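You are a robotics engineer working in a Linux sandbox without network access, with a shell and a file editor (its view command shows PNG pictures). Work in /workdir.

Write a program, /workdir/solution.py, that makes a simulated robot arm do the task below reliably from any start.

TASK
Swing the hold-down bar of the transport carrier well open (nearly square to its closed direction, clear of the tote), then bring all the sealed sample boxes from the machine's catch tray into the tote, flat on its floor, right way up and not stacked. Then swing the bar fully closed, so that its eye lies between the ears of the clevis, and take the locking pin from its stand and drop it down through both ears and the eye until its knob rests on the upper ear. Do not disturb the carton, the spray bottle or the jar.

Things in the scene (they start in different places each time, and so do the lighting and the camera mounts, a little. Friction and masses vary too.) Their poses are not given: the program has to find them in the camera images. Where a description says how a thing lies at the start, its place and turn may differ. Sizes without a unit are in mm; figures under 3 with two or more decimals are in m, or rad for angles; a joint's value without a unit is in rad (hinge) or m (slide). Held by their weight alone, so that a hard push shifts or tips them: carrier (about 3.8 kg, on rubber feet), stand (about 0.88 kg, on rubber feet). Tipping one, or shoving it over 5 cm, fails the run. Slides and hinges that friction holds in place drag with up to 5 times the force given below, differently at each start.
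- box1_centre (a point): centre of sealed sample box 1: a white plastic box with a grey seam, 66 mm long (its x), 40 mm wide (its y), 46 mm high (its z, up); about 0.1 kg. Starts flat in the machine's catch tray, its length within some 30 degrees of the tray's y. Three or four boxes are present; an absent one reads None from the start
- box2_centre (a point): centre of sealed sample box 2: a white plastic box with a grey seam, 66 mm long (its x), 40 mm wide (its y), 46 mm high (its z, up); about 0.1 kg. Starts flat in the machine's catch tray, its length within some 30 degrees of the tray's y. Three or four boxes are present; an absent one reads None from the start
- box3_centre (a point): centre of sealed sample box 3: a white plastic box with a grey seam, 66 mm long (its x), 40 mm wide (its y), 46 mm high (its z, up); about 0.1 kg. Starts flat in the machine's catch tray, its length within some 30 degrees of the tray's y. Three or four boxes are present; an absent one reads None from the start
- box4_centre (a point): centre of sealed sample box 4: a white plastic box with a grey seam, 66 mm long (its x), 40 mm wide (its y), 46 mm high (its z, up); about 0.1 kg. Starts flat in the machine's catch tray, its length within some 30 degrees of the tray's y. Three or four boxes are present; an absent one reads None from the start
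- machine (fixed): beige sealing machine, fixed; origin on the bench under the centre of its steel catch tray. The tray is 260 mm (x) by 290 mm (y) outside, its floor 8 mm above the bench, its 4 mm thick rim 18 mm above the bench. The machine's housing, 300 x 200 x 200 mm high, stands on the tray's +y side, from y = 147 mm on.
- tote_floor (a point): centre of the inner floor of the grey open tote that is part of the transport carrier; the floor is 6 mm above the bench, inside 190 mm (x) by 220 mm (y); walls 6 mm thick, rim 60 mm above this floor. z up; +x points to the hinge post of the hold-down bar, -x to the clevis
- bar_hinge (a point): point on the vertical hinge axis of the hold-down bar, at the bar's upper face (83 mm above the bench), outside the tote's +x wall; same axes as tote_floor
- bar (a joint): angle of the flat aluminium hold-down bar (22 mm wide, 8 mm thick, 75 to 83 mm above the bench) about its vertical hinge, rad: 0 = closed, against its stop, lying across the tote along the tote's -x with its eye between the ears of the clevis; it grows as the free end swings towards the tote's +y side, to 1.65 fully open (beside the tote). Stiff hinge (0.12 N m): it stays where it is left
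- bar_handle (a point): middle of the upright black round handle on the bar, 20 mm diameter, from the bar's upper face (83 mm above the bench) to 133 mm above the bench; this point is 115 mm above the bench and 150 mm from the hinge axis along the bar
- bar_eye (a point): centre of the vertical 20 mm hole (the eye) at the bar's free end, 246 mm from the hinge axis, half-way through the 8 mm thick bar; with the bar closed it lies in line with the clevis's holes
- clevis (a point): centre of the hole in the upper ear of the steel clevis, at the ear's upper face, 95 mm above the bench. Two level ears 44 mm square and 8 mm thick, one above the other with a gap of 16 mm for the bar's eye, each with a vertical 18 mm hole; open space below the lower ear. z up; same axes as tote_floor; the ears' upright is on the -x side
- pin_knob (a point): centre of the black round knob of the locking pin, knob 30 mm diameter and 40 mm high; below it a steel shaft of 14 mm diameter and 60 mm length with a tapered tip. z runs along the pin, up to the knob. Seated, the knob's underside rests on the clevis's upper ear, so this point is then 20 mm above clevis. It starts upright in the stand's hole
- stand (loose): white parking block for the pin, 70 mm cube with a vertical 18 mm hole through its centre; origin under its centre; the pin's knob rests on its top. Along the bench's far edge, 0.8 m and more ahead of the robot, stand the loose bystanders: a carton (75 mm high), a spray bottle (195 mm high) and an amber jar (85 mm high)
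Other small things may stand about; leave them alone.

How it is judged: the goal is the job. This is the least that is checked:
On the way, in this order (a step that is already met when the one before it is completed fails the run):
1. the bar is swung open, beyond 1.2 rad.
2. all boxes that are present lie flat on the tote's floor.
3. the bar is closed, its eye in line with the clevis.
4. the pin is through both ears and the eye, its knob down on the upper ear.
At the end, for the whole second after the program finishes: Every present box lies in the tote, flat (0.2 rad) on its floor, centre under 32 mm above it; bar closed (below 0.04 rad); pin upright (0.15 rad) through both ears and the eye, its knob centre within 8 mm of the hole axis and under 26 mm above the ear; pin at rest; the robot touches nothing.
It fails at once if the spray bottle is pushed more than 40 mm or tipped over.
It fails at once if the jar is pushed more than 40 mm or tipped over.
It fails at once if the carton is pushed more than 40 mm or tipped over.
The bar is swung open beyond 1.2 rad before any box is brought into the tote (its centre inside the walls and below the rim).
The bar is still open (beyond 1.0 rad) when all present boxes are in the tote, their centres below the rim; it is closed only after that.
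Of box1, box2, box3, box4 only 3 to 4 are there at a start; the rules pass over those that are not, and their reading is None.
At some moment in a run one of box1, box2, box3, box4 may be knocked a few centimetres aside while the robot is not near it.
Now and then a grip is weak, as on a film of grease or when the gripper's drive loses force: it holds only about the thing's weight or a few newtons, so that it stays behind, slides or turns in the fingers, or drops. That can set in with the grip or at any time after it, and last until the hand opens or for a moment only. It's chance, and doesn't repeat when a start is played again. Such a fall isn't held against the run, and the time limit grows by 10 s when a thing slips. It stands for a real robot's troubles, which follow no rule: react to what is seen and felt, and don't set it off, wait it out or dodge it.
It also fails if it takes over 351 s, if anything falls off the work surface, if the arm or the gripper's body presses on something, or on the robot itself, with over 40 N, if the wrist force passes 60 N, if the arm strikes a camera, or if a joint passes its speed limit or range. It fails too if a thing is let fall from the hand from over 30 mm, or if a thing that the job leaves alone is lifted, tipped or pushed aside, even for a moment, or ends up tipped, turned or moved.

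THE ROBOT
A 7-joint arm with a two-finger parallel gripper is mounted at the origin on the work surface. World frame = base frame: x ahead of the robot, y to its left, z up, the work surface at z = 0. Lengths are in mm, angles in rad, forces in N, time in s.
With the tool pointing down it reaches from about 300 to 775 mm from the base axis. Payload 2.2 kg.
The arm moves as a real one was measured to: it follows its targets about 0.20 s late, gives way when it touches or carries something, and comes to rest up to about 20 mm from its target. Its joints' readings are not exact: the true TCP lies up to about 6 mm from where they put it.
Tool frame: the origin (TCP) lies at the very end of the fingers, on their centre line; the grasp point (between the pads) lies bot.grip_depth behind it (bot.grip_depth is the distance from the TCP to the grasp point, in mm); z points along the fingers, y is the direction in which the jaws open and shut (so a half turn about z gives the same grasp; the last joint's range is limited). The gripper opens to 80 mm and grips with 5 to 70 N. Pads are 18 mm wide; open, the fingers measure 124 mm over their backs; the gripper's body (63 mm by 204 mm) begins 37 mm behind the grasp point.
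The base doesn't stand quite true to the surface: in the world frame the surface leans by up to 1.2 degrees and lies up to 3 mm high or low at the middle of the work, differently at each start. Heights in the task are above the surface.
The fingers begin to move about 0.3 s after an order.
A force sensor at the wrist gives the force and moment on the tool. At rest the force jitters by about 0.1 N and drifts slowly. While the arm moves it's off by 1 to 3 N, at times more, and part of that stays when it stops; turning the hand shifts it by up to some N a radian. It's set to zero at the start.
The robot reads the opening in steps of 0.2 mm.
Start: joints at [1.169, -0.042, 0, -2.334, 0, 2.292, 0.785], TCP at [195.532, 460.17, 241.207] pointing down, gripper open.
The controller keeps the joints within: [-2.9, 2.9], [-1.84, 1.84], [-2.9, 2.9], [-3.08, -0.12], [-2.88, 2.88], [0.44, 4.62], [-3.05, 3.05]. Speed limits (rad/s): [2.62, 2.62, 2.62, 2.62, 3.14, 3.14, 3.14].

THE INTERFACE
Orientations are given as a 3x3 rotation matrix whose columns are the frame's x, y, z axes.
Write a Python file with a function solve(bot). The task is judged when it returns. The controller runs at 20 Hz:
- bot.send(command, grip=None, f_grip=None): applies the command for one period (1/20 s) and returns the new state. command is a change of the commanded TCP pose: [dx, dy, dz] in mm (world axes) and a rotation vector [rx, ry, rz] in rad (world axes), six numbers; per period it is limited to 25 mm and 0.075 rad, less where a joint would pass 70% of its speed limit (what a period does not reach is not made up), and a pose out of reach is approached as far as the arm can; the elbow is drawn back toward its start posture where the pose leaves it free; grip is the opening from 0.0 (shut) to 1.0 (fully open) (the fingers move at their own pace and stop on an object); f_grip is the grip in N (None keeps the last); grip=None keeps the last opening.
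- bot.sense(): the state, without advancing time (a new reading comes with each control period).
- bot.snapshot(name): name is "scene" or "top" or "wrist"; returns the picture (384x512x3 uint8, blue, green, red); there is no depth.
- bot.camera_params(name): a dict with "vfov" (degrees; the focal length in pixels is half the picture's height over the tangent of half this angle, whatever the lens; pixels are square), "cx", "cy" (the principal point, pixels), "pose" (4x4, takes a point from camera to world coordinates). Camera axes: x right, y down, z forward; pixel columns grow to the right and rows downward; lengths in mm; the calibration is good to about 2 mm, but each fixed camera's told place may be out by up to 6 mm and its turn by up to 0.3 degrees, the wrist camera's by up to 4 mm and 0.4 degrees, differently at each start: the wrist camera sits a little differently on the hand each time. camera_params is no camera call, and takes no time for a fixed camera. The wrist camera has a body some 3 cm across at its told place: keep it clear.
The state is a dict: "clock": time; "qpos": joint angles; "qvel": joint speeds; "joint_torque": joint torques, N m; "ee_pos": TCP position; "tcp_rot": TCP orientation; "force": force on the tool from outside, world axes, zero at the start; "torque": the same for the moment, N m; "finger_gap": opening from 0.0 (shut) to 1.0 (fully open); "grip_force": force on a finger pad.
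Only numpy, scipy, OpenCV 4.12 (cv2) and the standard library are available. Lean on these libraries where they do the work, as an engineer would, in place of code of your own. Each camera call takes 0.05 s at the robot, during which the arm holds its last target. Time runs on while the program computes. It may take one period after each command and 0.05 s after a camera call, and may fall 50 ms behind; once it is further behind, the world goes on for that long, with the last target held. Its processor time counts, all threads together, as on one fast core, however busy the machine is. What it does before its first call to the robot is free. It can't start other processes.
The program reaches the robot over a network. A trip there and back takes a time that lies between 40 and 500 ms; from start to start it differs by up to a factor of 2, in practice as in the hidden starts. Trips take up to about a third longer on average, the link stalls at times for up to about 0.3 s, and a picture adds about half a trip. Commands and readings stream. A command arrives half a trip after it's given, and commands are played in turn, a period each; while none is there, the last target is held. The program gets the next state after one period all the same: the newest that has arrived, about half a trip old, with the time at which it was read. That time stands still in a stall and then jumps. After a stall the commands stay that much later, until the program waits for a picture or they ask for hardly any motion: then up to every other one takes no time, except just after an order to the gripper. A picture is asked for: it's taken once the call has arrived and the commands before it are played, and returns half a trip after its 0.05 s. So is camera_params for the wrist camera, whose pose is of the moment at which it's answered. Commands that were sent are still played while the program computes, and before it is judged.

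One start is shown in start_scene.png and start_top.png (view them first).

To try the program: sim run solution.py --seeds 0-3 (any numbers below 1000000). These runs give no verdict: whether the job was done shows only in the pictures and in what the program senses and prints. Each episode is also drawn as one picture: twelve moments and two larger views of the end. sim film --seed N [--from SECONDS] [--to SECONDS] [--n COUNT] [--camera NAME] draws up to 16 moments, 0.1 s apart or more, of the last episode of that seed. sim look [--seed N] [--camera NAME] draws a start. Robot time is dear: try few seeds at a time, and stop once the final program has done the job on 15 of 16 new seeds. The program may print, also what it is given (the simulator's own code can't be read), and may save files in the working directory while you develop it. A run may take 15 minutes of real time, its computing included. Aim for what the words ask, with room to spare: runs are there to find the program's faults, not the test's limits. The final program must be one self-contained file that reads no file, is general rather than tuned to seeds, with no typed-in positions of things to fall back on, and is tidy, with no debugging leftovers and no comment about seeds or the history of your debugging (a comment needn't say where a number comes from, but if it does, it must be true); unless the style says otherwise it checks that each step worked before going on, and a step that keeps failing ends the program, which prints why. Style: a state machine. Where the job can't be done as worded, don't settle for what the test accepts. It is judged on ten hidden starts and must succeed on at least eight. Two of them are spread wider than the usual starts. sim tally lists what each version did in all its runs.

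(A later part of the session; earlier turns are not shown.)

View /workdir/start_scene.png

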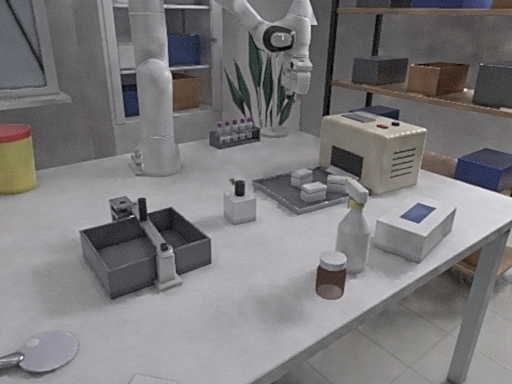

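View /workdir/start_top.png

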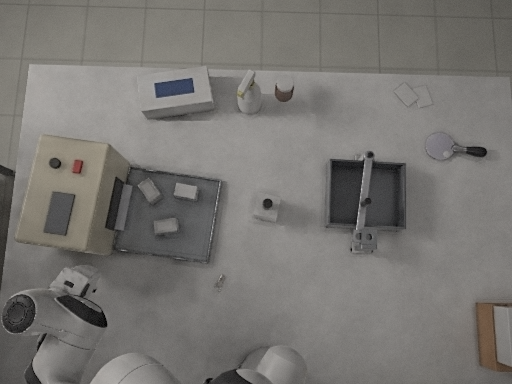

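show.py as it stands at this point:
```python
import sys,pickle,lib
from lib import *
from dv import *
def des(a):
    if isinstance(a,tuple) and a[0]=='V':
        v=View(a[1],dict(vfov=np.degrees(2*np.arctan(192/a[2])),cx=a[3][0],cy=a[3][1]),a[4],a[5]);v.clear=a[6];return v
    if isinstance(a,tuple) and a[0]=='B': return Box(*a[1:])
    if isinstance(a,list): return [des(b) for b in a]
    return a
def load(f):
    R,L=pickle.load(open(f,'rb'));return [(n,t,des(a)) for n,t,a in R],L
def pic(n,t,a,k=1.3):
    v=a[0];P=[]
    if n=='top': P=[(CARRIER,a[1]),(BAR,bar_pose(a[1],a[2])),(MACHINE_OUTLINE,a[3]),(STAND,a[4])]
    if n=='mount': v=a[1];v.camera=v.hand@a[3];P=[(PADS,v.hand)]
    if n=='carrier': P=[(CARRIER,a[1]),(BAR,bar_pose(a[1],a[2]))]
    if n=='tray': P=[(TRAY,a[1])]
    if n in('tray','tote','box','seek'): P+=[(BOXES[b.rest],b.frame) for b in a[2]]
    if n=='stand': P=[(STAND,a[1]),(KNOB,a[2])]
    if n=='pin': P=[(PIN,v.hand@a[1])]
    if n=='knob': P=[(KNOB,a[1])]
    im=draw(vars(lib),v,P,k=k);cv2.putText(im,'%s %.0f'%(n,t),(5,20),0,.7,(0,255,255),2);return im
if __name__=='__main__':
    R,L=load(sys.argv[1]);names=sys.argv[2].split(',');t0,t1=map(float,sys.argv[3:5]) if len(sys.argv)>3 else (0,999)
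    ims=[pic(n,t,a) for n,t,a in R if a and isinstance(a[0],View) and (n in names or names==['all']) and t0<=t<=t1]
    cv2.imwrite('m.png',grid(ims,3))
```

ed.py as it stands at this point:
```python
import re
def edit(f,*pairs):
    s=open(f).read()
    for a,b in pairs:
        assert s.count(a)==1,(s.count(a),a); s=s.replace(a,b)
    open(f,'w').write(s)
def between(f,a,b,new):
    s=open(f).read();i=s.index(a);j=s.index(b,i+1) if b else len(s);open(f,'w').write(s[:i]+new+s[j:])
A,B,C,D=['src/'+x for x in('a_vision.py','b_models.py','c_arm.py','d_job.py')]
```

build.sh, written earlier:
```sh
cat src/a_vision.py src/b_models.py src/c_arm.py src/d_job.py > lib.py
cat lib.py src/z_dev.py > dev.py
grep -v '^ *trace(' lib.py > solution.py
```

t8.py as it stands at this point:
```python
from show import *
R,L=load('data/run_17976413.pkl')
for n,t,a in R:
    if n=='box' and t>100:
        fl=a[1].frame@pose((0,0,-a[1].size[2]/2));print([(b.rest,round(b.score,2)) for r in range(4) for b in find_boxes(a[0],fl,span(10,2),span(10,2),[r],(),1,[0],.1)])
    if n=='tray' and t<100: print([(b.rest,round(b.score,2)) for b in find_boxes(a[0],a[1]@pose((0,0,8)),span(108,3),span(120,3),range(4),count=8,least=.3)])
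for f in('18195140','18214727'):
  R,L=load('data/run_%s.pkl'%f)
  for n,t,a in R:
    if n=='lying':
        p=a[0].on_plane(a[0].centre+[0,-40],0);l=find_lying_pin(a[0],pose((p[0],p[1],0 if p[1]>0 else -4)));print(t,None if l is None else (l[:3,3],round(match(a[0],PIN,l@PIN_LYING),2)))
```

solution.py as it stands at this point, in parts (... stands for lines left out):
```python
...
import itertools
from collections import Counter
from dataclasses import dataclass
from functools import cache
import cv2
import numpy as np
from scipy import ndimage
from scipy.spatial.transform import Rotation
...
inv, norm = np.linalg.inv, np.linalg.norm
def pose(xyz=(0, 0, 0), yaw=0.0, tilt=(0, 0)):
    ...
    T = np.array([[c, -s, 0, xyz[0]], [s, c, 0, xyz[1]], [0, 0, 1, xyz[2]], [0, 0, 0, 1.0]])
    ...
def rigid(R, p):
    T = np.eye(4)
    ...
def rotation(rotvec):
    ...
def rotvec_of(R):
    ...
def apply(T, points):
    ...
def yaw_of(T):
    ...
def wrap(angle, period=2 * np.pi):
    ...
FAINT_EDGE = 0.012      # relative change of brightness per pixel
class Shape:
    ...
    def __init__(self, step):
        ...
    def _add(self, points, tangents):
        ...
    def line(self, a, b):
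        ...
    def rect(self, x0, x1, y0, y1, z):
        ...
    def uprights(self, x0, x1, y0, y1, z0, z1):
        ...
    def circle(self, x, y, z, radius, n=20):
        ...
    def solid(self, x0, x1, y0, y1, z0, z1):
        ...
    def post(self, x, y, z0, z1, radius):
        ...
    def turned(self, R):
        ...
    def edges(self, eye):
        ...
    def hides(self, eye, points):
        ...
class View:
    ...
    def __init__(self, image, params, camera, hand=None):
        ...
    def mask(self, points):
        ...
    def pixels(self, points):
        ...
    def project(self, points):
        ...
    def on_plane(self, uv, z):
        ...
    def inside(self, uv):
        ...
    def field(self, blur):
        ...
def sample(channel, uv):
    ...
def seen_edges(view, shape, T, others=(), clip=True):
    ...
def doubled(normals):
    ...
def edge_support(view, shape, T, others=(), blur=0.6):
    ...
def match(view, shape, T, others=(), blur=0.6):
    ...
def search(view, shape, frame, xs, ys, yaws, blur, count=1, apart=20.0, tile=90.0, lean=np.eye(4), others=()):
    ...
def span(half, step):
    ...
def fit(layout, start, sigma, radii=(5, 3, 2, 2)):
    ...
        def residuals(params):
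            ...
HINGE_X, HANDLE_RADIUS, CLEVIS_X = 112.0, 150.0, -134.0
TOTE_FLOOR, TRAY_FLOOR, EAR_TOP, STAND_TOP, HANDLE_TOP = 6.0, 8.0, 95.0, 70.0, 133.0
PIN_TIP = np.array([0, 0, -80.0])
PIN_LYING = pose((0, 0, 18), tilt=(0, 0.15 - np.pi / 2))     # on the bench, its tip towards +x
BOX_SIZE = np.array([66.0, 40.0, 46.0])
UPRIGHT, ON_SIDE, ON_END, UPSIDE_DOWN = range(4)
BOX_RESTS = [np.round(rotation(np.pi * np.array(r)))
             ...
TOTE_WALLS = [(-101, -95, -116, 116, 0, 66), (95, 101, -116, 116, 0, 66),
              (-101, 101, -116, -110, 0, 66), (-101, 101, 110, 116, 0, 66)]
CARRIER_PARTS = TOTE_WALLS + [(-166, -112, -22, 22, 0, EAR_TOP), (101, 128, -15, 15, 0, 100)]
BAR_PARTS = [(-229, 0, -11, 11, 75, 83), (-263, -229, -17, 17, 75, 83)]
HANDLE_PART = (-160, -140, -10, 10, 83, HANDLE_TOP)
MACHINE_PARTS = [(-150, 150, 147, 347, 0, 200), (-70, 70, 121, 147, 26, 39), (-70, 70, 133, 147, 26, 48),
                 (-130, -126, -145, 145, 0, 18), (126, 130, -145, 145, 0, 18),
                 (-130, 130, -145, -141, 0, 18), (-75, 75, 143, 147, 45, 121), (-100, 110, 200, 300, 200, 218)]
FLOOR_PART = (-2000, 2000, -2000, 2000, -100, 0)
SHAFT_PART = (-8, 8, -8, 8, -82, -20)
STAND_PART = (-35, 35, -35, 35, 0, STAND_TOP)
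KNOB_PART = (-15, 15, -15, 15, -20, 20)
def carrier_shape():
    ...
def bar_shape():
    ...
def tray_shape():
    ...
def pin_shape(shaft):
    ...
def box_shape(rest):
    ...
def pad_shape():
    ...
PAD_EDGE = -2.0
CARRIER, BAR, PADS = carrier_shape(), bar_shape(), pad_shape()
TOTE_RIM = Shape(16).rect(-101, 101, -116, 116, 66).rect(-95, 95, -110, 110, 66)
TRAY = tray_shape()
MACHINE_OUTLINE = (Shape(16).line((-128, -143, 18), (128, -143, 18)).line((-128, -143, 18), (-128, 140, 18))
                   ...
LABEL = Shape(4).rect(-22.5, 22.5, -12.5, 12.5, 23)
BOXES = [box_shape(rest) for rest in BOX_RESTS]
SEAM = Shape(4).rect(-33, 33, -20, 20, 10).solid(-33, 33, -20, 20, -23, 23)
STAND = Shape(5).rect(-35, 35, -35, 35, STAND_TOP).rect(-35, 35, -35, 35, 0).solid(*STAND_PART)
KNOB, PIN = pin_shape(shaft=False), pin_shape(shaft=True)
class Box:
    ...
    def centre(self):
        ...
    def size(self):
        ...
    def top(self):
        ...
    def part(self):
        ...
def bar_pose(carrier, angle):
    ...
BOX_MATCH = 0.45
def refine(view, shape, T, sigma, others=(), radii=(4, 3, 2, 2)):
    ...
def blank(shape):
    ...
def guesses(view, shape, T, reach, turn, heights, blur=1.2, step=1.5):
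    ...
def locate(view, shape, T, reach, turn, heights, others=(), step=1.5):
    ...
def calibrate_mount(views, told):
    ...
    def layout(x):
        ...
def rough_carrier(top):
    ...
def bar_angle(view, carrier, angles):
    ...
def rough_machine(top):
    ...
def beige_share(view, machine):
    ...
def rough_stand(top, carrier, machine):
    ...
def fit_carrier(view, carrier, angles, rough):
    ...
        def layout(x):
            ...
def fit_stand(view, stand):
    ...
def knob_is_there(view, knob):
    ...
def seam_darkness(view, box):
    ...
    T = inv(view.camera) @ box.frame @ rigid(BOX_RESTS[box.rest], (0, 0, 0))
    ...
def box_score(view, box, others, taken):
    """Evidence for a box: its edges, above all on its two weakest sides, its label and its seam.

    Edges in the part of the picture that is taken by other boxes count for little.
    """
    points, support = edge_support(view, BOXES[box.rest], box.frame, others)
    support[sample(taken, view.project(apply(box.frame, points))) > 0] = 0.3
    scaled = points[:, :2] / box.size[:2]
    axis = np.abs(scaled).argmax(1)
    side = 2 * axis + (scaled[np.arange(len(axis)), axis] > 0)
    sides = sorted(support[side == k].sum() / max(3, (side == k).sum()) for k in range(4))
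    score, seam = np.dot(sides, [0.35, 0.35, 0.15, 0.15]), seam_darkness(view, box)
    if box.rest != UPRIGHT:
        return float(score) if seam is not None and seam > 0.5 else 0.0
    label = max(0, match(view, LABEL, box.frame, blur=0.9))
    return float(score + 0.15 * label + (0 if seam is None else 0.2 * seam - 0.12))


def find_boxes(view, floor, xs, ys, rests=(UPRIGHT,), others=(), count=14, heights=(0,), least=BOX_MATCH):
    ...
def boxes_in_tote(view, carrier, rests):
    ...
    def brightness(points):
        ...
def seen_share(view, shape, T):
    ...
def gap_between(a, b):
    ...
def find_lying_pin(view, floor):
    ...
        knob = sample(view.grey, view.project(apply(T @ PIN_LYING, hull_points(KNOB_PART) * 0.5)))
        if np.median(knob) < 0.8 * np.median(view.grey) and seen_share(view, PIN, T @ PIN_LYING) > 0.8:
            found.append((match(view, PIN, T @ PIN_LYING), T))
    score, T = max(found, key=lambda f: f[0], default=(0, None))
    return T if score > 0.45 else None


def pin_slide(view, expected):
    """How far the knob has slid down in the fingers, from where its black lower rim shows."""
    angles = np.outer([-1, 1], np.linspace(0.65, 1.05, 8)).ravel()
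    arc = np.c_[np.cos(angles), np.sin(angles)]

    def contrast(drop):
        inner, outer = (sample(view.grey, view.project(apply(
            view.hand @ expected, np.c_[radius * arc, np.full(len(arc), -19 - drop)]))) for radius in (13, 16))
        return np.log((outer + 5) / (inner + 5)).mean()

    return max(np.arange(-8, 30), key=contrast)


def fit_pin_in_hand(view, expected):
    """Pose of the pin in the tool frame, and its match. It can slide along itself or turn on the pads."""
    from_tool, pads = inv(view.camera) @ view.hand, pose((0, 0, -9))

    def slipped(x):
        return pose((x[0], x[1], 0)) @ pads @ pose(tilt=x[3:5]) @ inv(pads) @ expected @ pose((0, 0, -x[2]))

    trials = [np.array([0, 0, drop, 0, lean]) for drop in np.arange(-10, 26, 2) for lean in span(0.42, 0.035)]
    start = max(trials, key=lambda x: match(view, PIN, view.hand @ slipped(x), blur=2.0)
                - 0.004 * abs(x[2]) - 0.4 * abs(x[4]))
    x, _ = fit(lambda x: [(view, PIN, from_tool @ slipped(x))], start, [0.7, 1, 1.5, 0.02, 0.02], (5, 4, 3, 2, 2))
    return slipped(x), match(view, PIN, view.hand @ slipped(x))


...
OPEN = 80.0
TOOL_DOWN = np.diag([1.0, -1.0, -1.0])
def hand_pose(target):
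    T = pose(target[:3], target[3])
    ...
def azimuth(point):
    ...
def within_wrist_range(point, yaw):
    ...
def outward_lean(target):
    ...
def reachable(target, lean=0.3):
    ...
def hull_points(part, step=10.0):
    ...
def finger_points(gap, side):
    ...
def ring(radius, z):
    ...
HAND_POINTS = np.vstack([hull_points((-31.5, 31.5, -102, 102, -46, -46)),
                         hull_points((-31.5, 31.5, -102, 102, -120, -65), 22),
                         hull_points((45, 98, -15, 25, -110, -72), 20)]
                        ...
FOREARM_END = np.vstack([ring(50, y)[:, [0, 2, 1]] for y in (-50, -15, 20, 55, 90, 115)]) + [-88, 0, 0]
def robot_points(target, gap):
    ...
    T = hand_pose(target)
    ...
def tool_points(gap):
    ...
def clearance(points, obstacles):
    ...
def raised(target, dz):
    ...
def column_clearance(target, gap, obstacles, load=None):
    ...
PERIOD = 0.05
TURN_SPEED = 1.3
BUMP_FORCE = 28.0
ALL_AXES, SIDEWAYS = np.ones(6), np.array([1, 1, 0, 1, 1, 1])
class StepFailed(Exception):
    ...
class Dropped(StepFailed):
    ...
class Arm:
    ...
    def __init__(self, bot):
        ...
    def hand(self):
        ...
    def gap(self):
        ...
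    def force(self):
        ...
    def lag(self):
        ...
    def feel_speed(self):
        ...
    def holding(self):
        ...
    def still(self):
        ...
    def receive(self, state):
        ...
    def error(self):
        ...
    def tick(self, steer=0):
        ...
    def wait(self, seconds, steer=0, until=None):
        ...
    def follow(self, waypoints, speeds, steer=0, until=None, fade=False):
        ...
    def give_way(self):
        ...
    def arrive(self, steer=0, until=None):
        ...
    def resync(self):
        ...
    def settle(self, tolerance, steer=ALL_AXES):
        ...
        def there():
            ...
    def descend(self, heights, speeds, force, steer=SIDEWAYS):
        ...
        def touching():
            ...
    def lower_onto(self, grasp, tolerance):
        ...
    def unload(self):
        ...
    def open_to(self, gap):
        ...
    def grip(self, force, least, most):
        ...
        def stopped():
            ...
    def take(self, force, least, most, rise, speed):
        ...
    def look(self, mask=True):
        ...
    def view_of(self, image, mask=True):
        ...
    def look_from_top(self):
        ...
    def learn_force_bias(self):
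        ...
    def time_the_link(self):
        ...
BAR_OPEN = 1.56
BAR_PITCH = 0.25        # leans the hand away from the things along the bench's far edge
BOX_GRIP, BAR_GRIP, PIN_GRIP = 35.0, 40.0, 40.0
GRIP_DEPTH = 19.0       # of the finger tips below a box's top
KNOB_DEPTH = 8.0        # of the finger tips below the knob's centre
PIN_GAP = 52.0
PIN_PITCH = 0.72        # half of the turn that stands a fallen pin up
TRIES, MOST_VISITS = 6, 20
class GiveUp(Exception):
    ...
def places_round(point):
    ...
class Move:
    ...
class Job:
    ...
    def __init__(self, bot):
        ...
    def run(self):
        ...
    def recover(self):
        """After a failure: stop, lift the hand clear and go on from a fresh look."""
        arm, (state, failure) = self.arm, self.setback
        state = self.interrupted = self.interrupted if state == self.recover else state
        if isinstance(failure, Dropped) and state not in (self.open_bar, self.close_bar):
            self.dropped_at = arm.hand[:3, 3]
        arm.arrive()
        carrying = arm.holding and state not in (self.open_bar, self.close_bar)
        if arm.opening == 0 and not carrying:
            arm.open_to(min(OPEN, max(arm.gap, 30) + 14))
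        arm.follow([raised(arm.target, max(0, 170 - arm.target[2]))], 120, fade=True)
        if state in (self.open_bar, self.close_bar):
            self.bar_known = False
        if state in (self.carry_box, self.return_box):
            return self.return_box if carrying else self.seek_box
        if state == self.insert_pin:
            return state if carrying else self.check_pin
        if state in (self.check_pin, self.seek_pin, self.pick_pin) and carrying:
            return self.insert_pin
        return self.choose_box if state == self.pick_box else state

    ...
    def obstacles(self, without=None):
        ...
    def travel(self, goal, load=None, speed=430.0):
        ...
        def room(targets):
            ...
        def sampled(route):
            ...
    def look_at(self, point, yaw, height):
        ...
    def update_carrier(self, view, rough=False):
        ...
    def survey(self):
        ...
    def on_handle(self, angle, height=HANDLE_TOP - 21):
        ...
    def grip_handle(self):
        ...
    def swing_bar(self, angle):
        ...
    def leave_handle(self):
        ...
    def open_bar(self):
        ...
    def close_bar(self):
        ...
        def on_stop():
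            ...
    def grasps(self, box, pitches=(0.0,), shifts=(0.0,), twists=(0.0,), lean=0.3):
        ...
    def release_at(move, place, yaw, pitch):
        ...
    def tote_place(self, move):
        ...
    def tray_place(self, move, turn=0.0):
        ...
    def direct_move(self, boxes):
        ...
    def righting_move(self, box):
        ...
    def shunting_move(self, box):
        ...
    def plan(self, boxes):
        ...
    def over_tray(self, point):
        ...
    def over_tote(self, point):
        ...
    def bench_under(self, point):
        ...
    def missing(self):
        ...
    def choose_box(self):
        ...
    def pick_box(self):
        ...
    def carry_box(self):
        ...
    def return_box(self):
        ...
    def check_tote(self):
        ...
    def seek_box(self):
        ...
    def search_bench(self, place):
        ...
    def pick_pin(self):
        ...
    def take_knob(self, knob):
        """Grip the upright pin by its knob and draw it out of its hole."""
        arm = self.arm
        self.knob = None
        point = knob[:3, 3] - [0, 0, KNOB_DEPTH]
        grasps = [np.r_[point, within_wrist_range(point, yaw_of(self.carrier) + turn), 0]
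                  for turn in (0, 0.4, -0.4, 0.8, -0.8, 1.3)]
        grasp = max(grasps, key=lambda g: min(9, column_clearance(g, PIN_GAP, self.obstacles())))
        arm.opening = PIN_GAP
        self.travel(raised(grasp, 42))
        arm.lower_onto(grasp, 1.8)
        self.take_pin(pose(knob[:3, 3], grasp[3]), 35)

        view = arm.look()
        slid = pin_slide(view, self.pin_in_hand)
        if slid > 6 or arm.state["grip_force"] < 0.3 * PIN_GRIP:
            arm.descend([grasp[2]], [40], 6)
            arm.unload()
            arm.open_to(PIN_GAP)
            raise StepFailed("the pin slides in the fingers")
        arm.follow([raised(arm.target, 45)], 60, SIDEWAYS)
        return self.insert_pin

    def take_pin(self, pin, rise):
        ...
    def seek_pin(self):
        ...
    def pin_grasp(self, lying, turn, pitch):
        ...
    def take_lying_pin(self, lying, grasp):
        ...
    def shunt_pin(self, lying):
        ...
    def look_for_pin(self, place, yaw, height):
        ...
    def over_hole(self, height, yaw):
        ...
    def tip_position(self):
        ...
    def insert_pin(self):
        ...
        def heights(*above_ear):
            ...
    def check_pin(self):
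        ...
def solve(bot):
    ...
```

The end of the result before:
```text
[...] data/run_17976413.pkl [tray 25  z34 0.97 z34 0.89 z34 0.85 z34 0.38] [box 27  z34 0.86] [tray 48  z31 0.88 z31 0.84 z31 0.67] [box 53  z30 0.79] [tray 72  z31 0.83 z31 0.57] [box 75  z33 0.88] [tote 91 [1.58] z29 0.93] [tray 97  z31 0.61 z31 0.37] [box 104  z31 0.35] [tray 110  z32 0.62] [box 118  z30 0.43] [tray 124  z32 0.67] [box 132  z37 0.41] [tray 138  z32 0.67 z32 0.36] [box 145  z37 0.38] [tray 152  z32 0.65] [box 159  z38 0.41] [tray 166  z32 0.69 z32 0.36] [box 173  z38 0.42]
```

```bash
cd /workdir && cat > t10.py <<'E'
from show import *
import time
from multiprocessing import Pool
def f(fn):
    R,L=load(fn);o=[fn];bl=[]
    for n,t,a in R:
        t0=time.process_time()
        if n=='tray':
            M=locate(a[0],TRAY,a[1],24,.05,span(12,4),step=2);bl=bs=find_boxes(a[0],M@pose((0,0,8)),span(108,3),span(120,3),range(4),count=8)
        elif n=='tote': bs=boxes_in_tote(a[0],a[1],range(4))
        elif n=='box': bs=find_boxes(a[0],pose(np.r_[a[1].centre[:2],M[2,3]+8],yaw_of(a[1].frame)),span(10,2),span(10,2),range(4),[(BOXES[b.rest],b.frame) for b in bl if norm(b.centre-a[1].centre)>20],1,span(8,2),.35)
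        else: continue
        o.append('[%s %.0f %.1fs %s]'%(n,t,time.process_time()-t0,' '.join('%s%.2f'%(['','SIDE','END','UPS'][x.rest],x.score) for x in bs)))
    return ' '.join(o)
for s in Pool(4).map(f,sys.argv[1:]): print(s)
E
python t10.py data/run_1{6,7}*.pkl; python - <<'E'
from show import *
ims=[]
for fn in ['17493127','17472428','17599411','18195140','18214727']:
    R,L=load('data/run_%s.pkl'%fn)
    for n,t,a in R:
        if n=='lifted':
            E=[r[2][3] for r in R if r[0]=='pin' and r[1]>t]
            im=draw(vars(lib),a[0],[(KNOB,a[0].hand@E[0])] if E else [],k=2)
            ims.append(im[350:,250:800].copy());print(fn,t,E[0][:3,3] if E else 0, pin_slide(a[0],E[0]) if E else 0)
cv2.imwrite('m.png',grid(ims[:12],4))
E
```

View /workdir/m.png

```text
data/run_16149228.pkl [tray 34 3.3s 0.91 0.88 0.79] [box 36 0.3s 0.88] [tote 54 1.3s 0.94] [tray 59 3.5s 0.89 0.86] [box 64 0.4s 0.94] [tote 85 1.5s 0.96 0.89] [tray 90 3.5s 0.83] [box 95 0.2s 0.86] [tote 115 1.4s 0.94 0.92 0.92]
data/run_16799226.pkl [tray 25 3.8s 0.89 0.86 0.69] [box 27 0.4s 0.86] [tote 42 1.4s 0.93] [tray 46 3.4s 0.81 0.79] [box 53 0.3s 0.83] [tote 68 1.5s 0.95 0.89] [tray 73 3.7s 0.70] [box 78 0.3s 0.42] [tray 81 3.2s 0.88] [box 86 0.2s 0.85] [tray 97 3.1s 0.79] [box 99 0.3s 0.83] [tote 119 1.2s 0.94 0.89 0.88] [tray 123 3.1s ]
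data/run_16806634.pkl [tray 29 3.5s 0.83 0.76 0.74 SIDE0.46] [box 31 0.4s 0.96] [tote 46 1.6s 0.94] [tray 51 2.9s 0.77 0.76] [box 54 0.3s 0.95] [tote 69 1.3s 0.94 0.89] [tray 74 3.3s 0.75] [box 76 0.3s 0.86] [tray 94 3.3s 0.71] [box 99 0.3s 0.91] [tote 116 1.1s 0.93 0.90 0.87] [tray 121 2.7s ]
data/run_16850008.pkl [tray 27 3.6s 0.92 0.87 0.80 0.77] [box 29 0.5s 0.93] [tray 38 3.6s 0.93 0.83 0.79 0.73] [box 43 0.4s 0.87] [tray 53 4.0s 0.90 0.78 0.70 0.76] [box 57 0.5s 0.90] [tote 72 1.5s 0.95] [tray 78 3.7s 0.91 0.84 0.83] [box 81 0.4s 0.93] [tote 96 1.5s 0.96 0.90] [tray 102 3.5s 0.90 0.87] [box 108 0.3s 0.95] [tote 123 1.5s 0.96 0.91 0.87] [tray 129 3.0s 0.79] [box 132 0.3s 0.85] [tray 147 3.0s 0.74] [box 150 0.3s 0.92] [tote 165 1.6s 0.95 0.93 0.92 0.90]
data/run_17339859.pkl [tray 27 2.6s 0.91 0.65 0.69] [box 29 0.2s 0.76] [tote 44 1.4s 0.93] [tray 49 2.7s 0.87 0.64 0.53] [box 54 0.3s 0.61] [tray 56 4.0s 0.87 0.64 0.70] [box 60 0.4s 0.55] [tray 63 3.7s 0.87 0.63 0.59] [box 67 0.3s 0.51] [tray 70 3.2s 0.85 0.62 0.53] [box 74 0.4s 0.56] [tray 77 3.8s 0.86 0.62 0.53] [box 81 0.3s 0.53] [tray 84 3.7s 0.87 0.62 0.57] [box 88 0.4s 0.55]
data/run_17472428.pkl [tray 26 3.3s 0.88 0.87 0.76] [box 28 0.4s 0.86] [tote 47 1.5s 0.93] [tray 52 3.6s 0.82 0.76] [box 59 0.4s 0.79] [tote 78 1.4s 0.93 0.87] [tray 82 3.8s 0.84] [box 89 0.4s 0.81] [tray 104 3.1s 0.87] [box 106 0.3s 0.87] [tote 122 1.7s 0.95 0.90 0.87] [tray 126 3.3s ]
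data/run_17493127.pkl [tray 25 3.0s 0.95 0.86 0.83 0.83] [box 27 0.3s 0.96] [tote 43 1.0s 0.92] [tray 47 2.4s 0.82 0.80 0.79] [box 50 0.3s 0.95] [tote 65 1.3s 0.93 0.89] [tray 69 2.5s 0.91 0.85] [box 73 0.2s 0.94] [tote 93 1.3s 0.95 0.93 0.90] [tray 97 3.0s 0.88] [box 104 0.3s 0.88] [tote 121 1.5s 0.94 0.94 0.91 0.88]
data/run_17599411.pkl [tray 27 3.0s 0.90 0.88 0.88 0.87] [box 29 0.3s 0.86] [tote 45 1.3s 0.93] [tray 50 3.7s 0.93 0.91 0.89] [box 52 0.3s 0.76] [tote 66 1.3s 0.93 0.88] [tray 72 3.3s 0.91 0.89] [box 74 0.4s 0.87] [tote 88 1.4s 0.94 0.93 0.86] [tray 92 3.1s 0.90] [box 95 0.3s 0.88] [tray 112 3.6s 0.87] [box 114 0.3s 0.83] [tote 128 1.4s 0.95 0.95 0.89 0.83] [tray 132 3.0s ]
data/run_17976413.pkl [tray 25 3.4s 0.97 0.90 0.84] [box 27 0.4s 0.86] [tray 48 2.6s SIDE0.94 0.88 0.84] [box 53 0.3s 0.79] [tray 72 3.3s SIDE0.93 0.83 END0.79] [box 75 0.4s 0.84] [tote 91 1.5s 0.93] [tray 97 4.1s SIDE0.91 END0.75] [box 104 0.4s SIDE0.81] [tray 110 3.9s SIDE0.93 END0.74] [box 118 0.4s SIDE0.80] [tray 124 3.9s SIDE0.93 END0.76] [box 132 0.4s SIDE0.82] [tray 138 3.8s SIDE0.92 END0.75] [box 145 0.4s SIDE0.81] [tray 152 3.7s SIDE0.92 END0.75] [box 159 0.4s SIDE0.81] [tray 166 3.6s SIDE0.92 END0.75] [box 173 0.4s SIDE0.80]
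17493127 146.2083 [ 0.611  0.    -7.328] 6
17493127 157.5167 [ 0.611  0.    -7.328] 7
17493127 168.975 [ 0.611  0.    -7.328] 7
17493127 180.4833 [ 0.611  0.    -7.328] 7
17472428 153.35 [-1.002  0.    -6.598] -7
17599411 159.075 [-0.87   0.    -6.502] -7
17599411 182.4167 [-0.979  0.    -7.609] -3
17599411 249.9333 [-1.509  0.    -7.545] -1
18195140 34.2 [-1.963  0.    -6.254] -5
18214727 33.7583 [-1.522  0.    -7.893] -5
```

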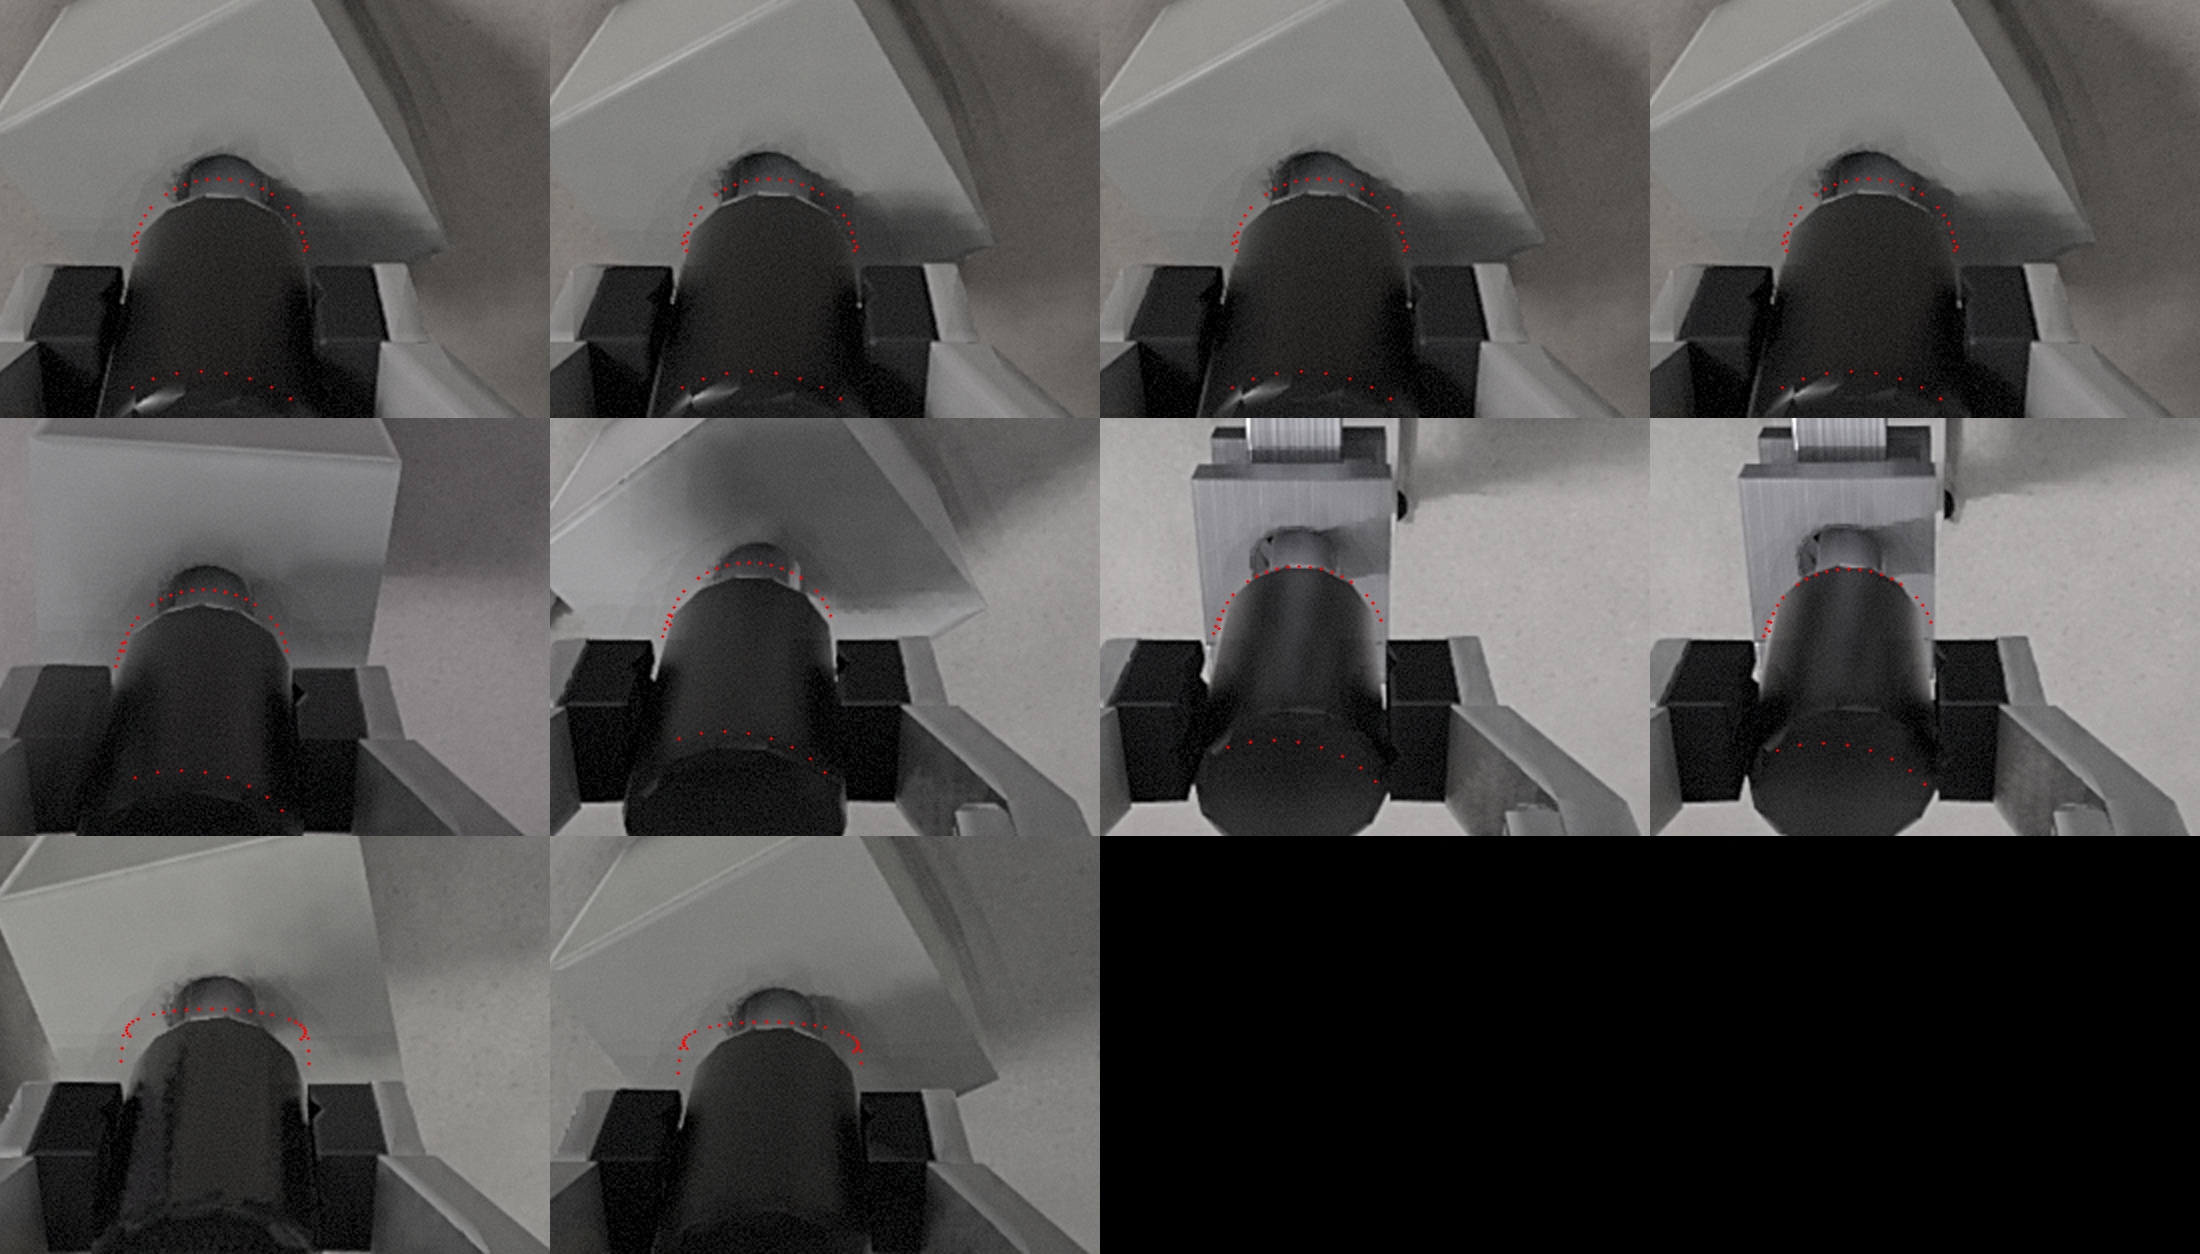

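```bash
cd /workdir && cat > e9.py <<'E'
from ed import *
import re
s=open(B).read();i=s.index('def pin_slide');j=s.index('def fit_pin_in_hand');open(B,'w').write(s[:i]+s[j:])
s=open(D).read();i=s.index('        self.take_pin(pose(knob[:3, 3], grasp[3]), 35)');j=s.index('        return self.insert_pin\n\n    def take_pin')
open(D,'w').write(s[:i]+'''        self.take_pin(pose(knob[:3, 3], grasp[3]), 48)
        arm.follow([raised(arm.target, 35)], 60, SIDEWAYS)
'''+s[j:])
edit(B,("return float(score) if seam is not None and seam > 0.5 else 0.0","return float(score) - 0.08 if seam is not None and seam > 0.5 else 0.0"))
E
python e9.py; sh build.sh; python - <<'E'
from show import *
ims=[]
for f in('18195140','18214727'):
  R,L=load('data/run_%s.pkl'%f)
  for n,t,a in R:
    if n=='lying' and t not in(78.9417,81.85,85.025):
        p=a[0].on_plane(a[0].centre+[0,-40],0);l=find_lying_pin(a[0],pose((p[0],p[1],0 if p[1]>0 else -4)))
        im=draw(vars(lib),a[0],[] if l is None else [(PIN,l@PIN_LYING)],k=1.1);cv2.putText(im,'%.0f'%t,(5,20),0,.7,(0,255,255),2);ims.append(im)
cv2.imwrite('m.png',grid(ims[:16],4))
E
```

View /workdir/m.png

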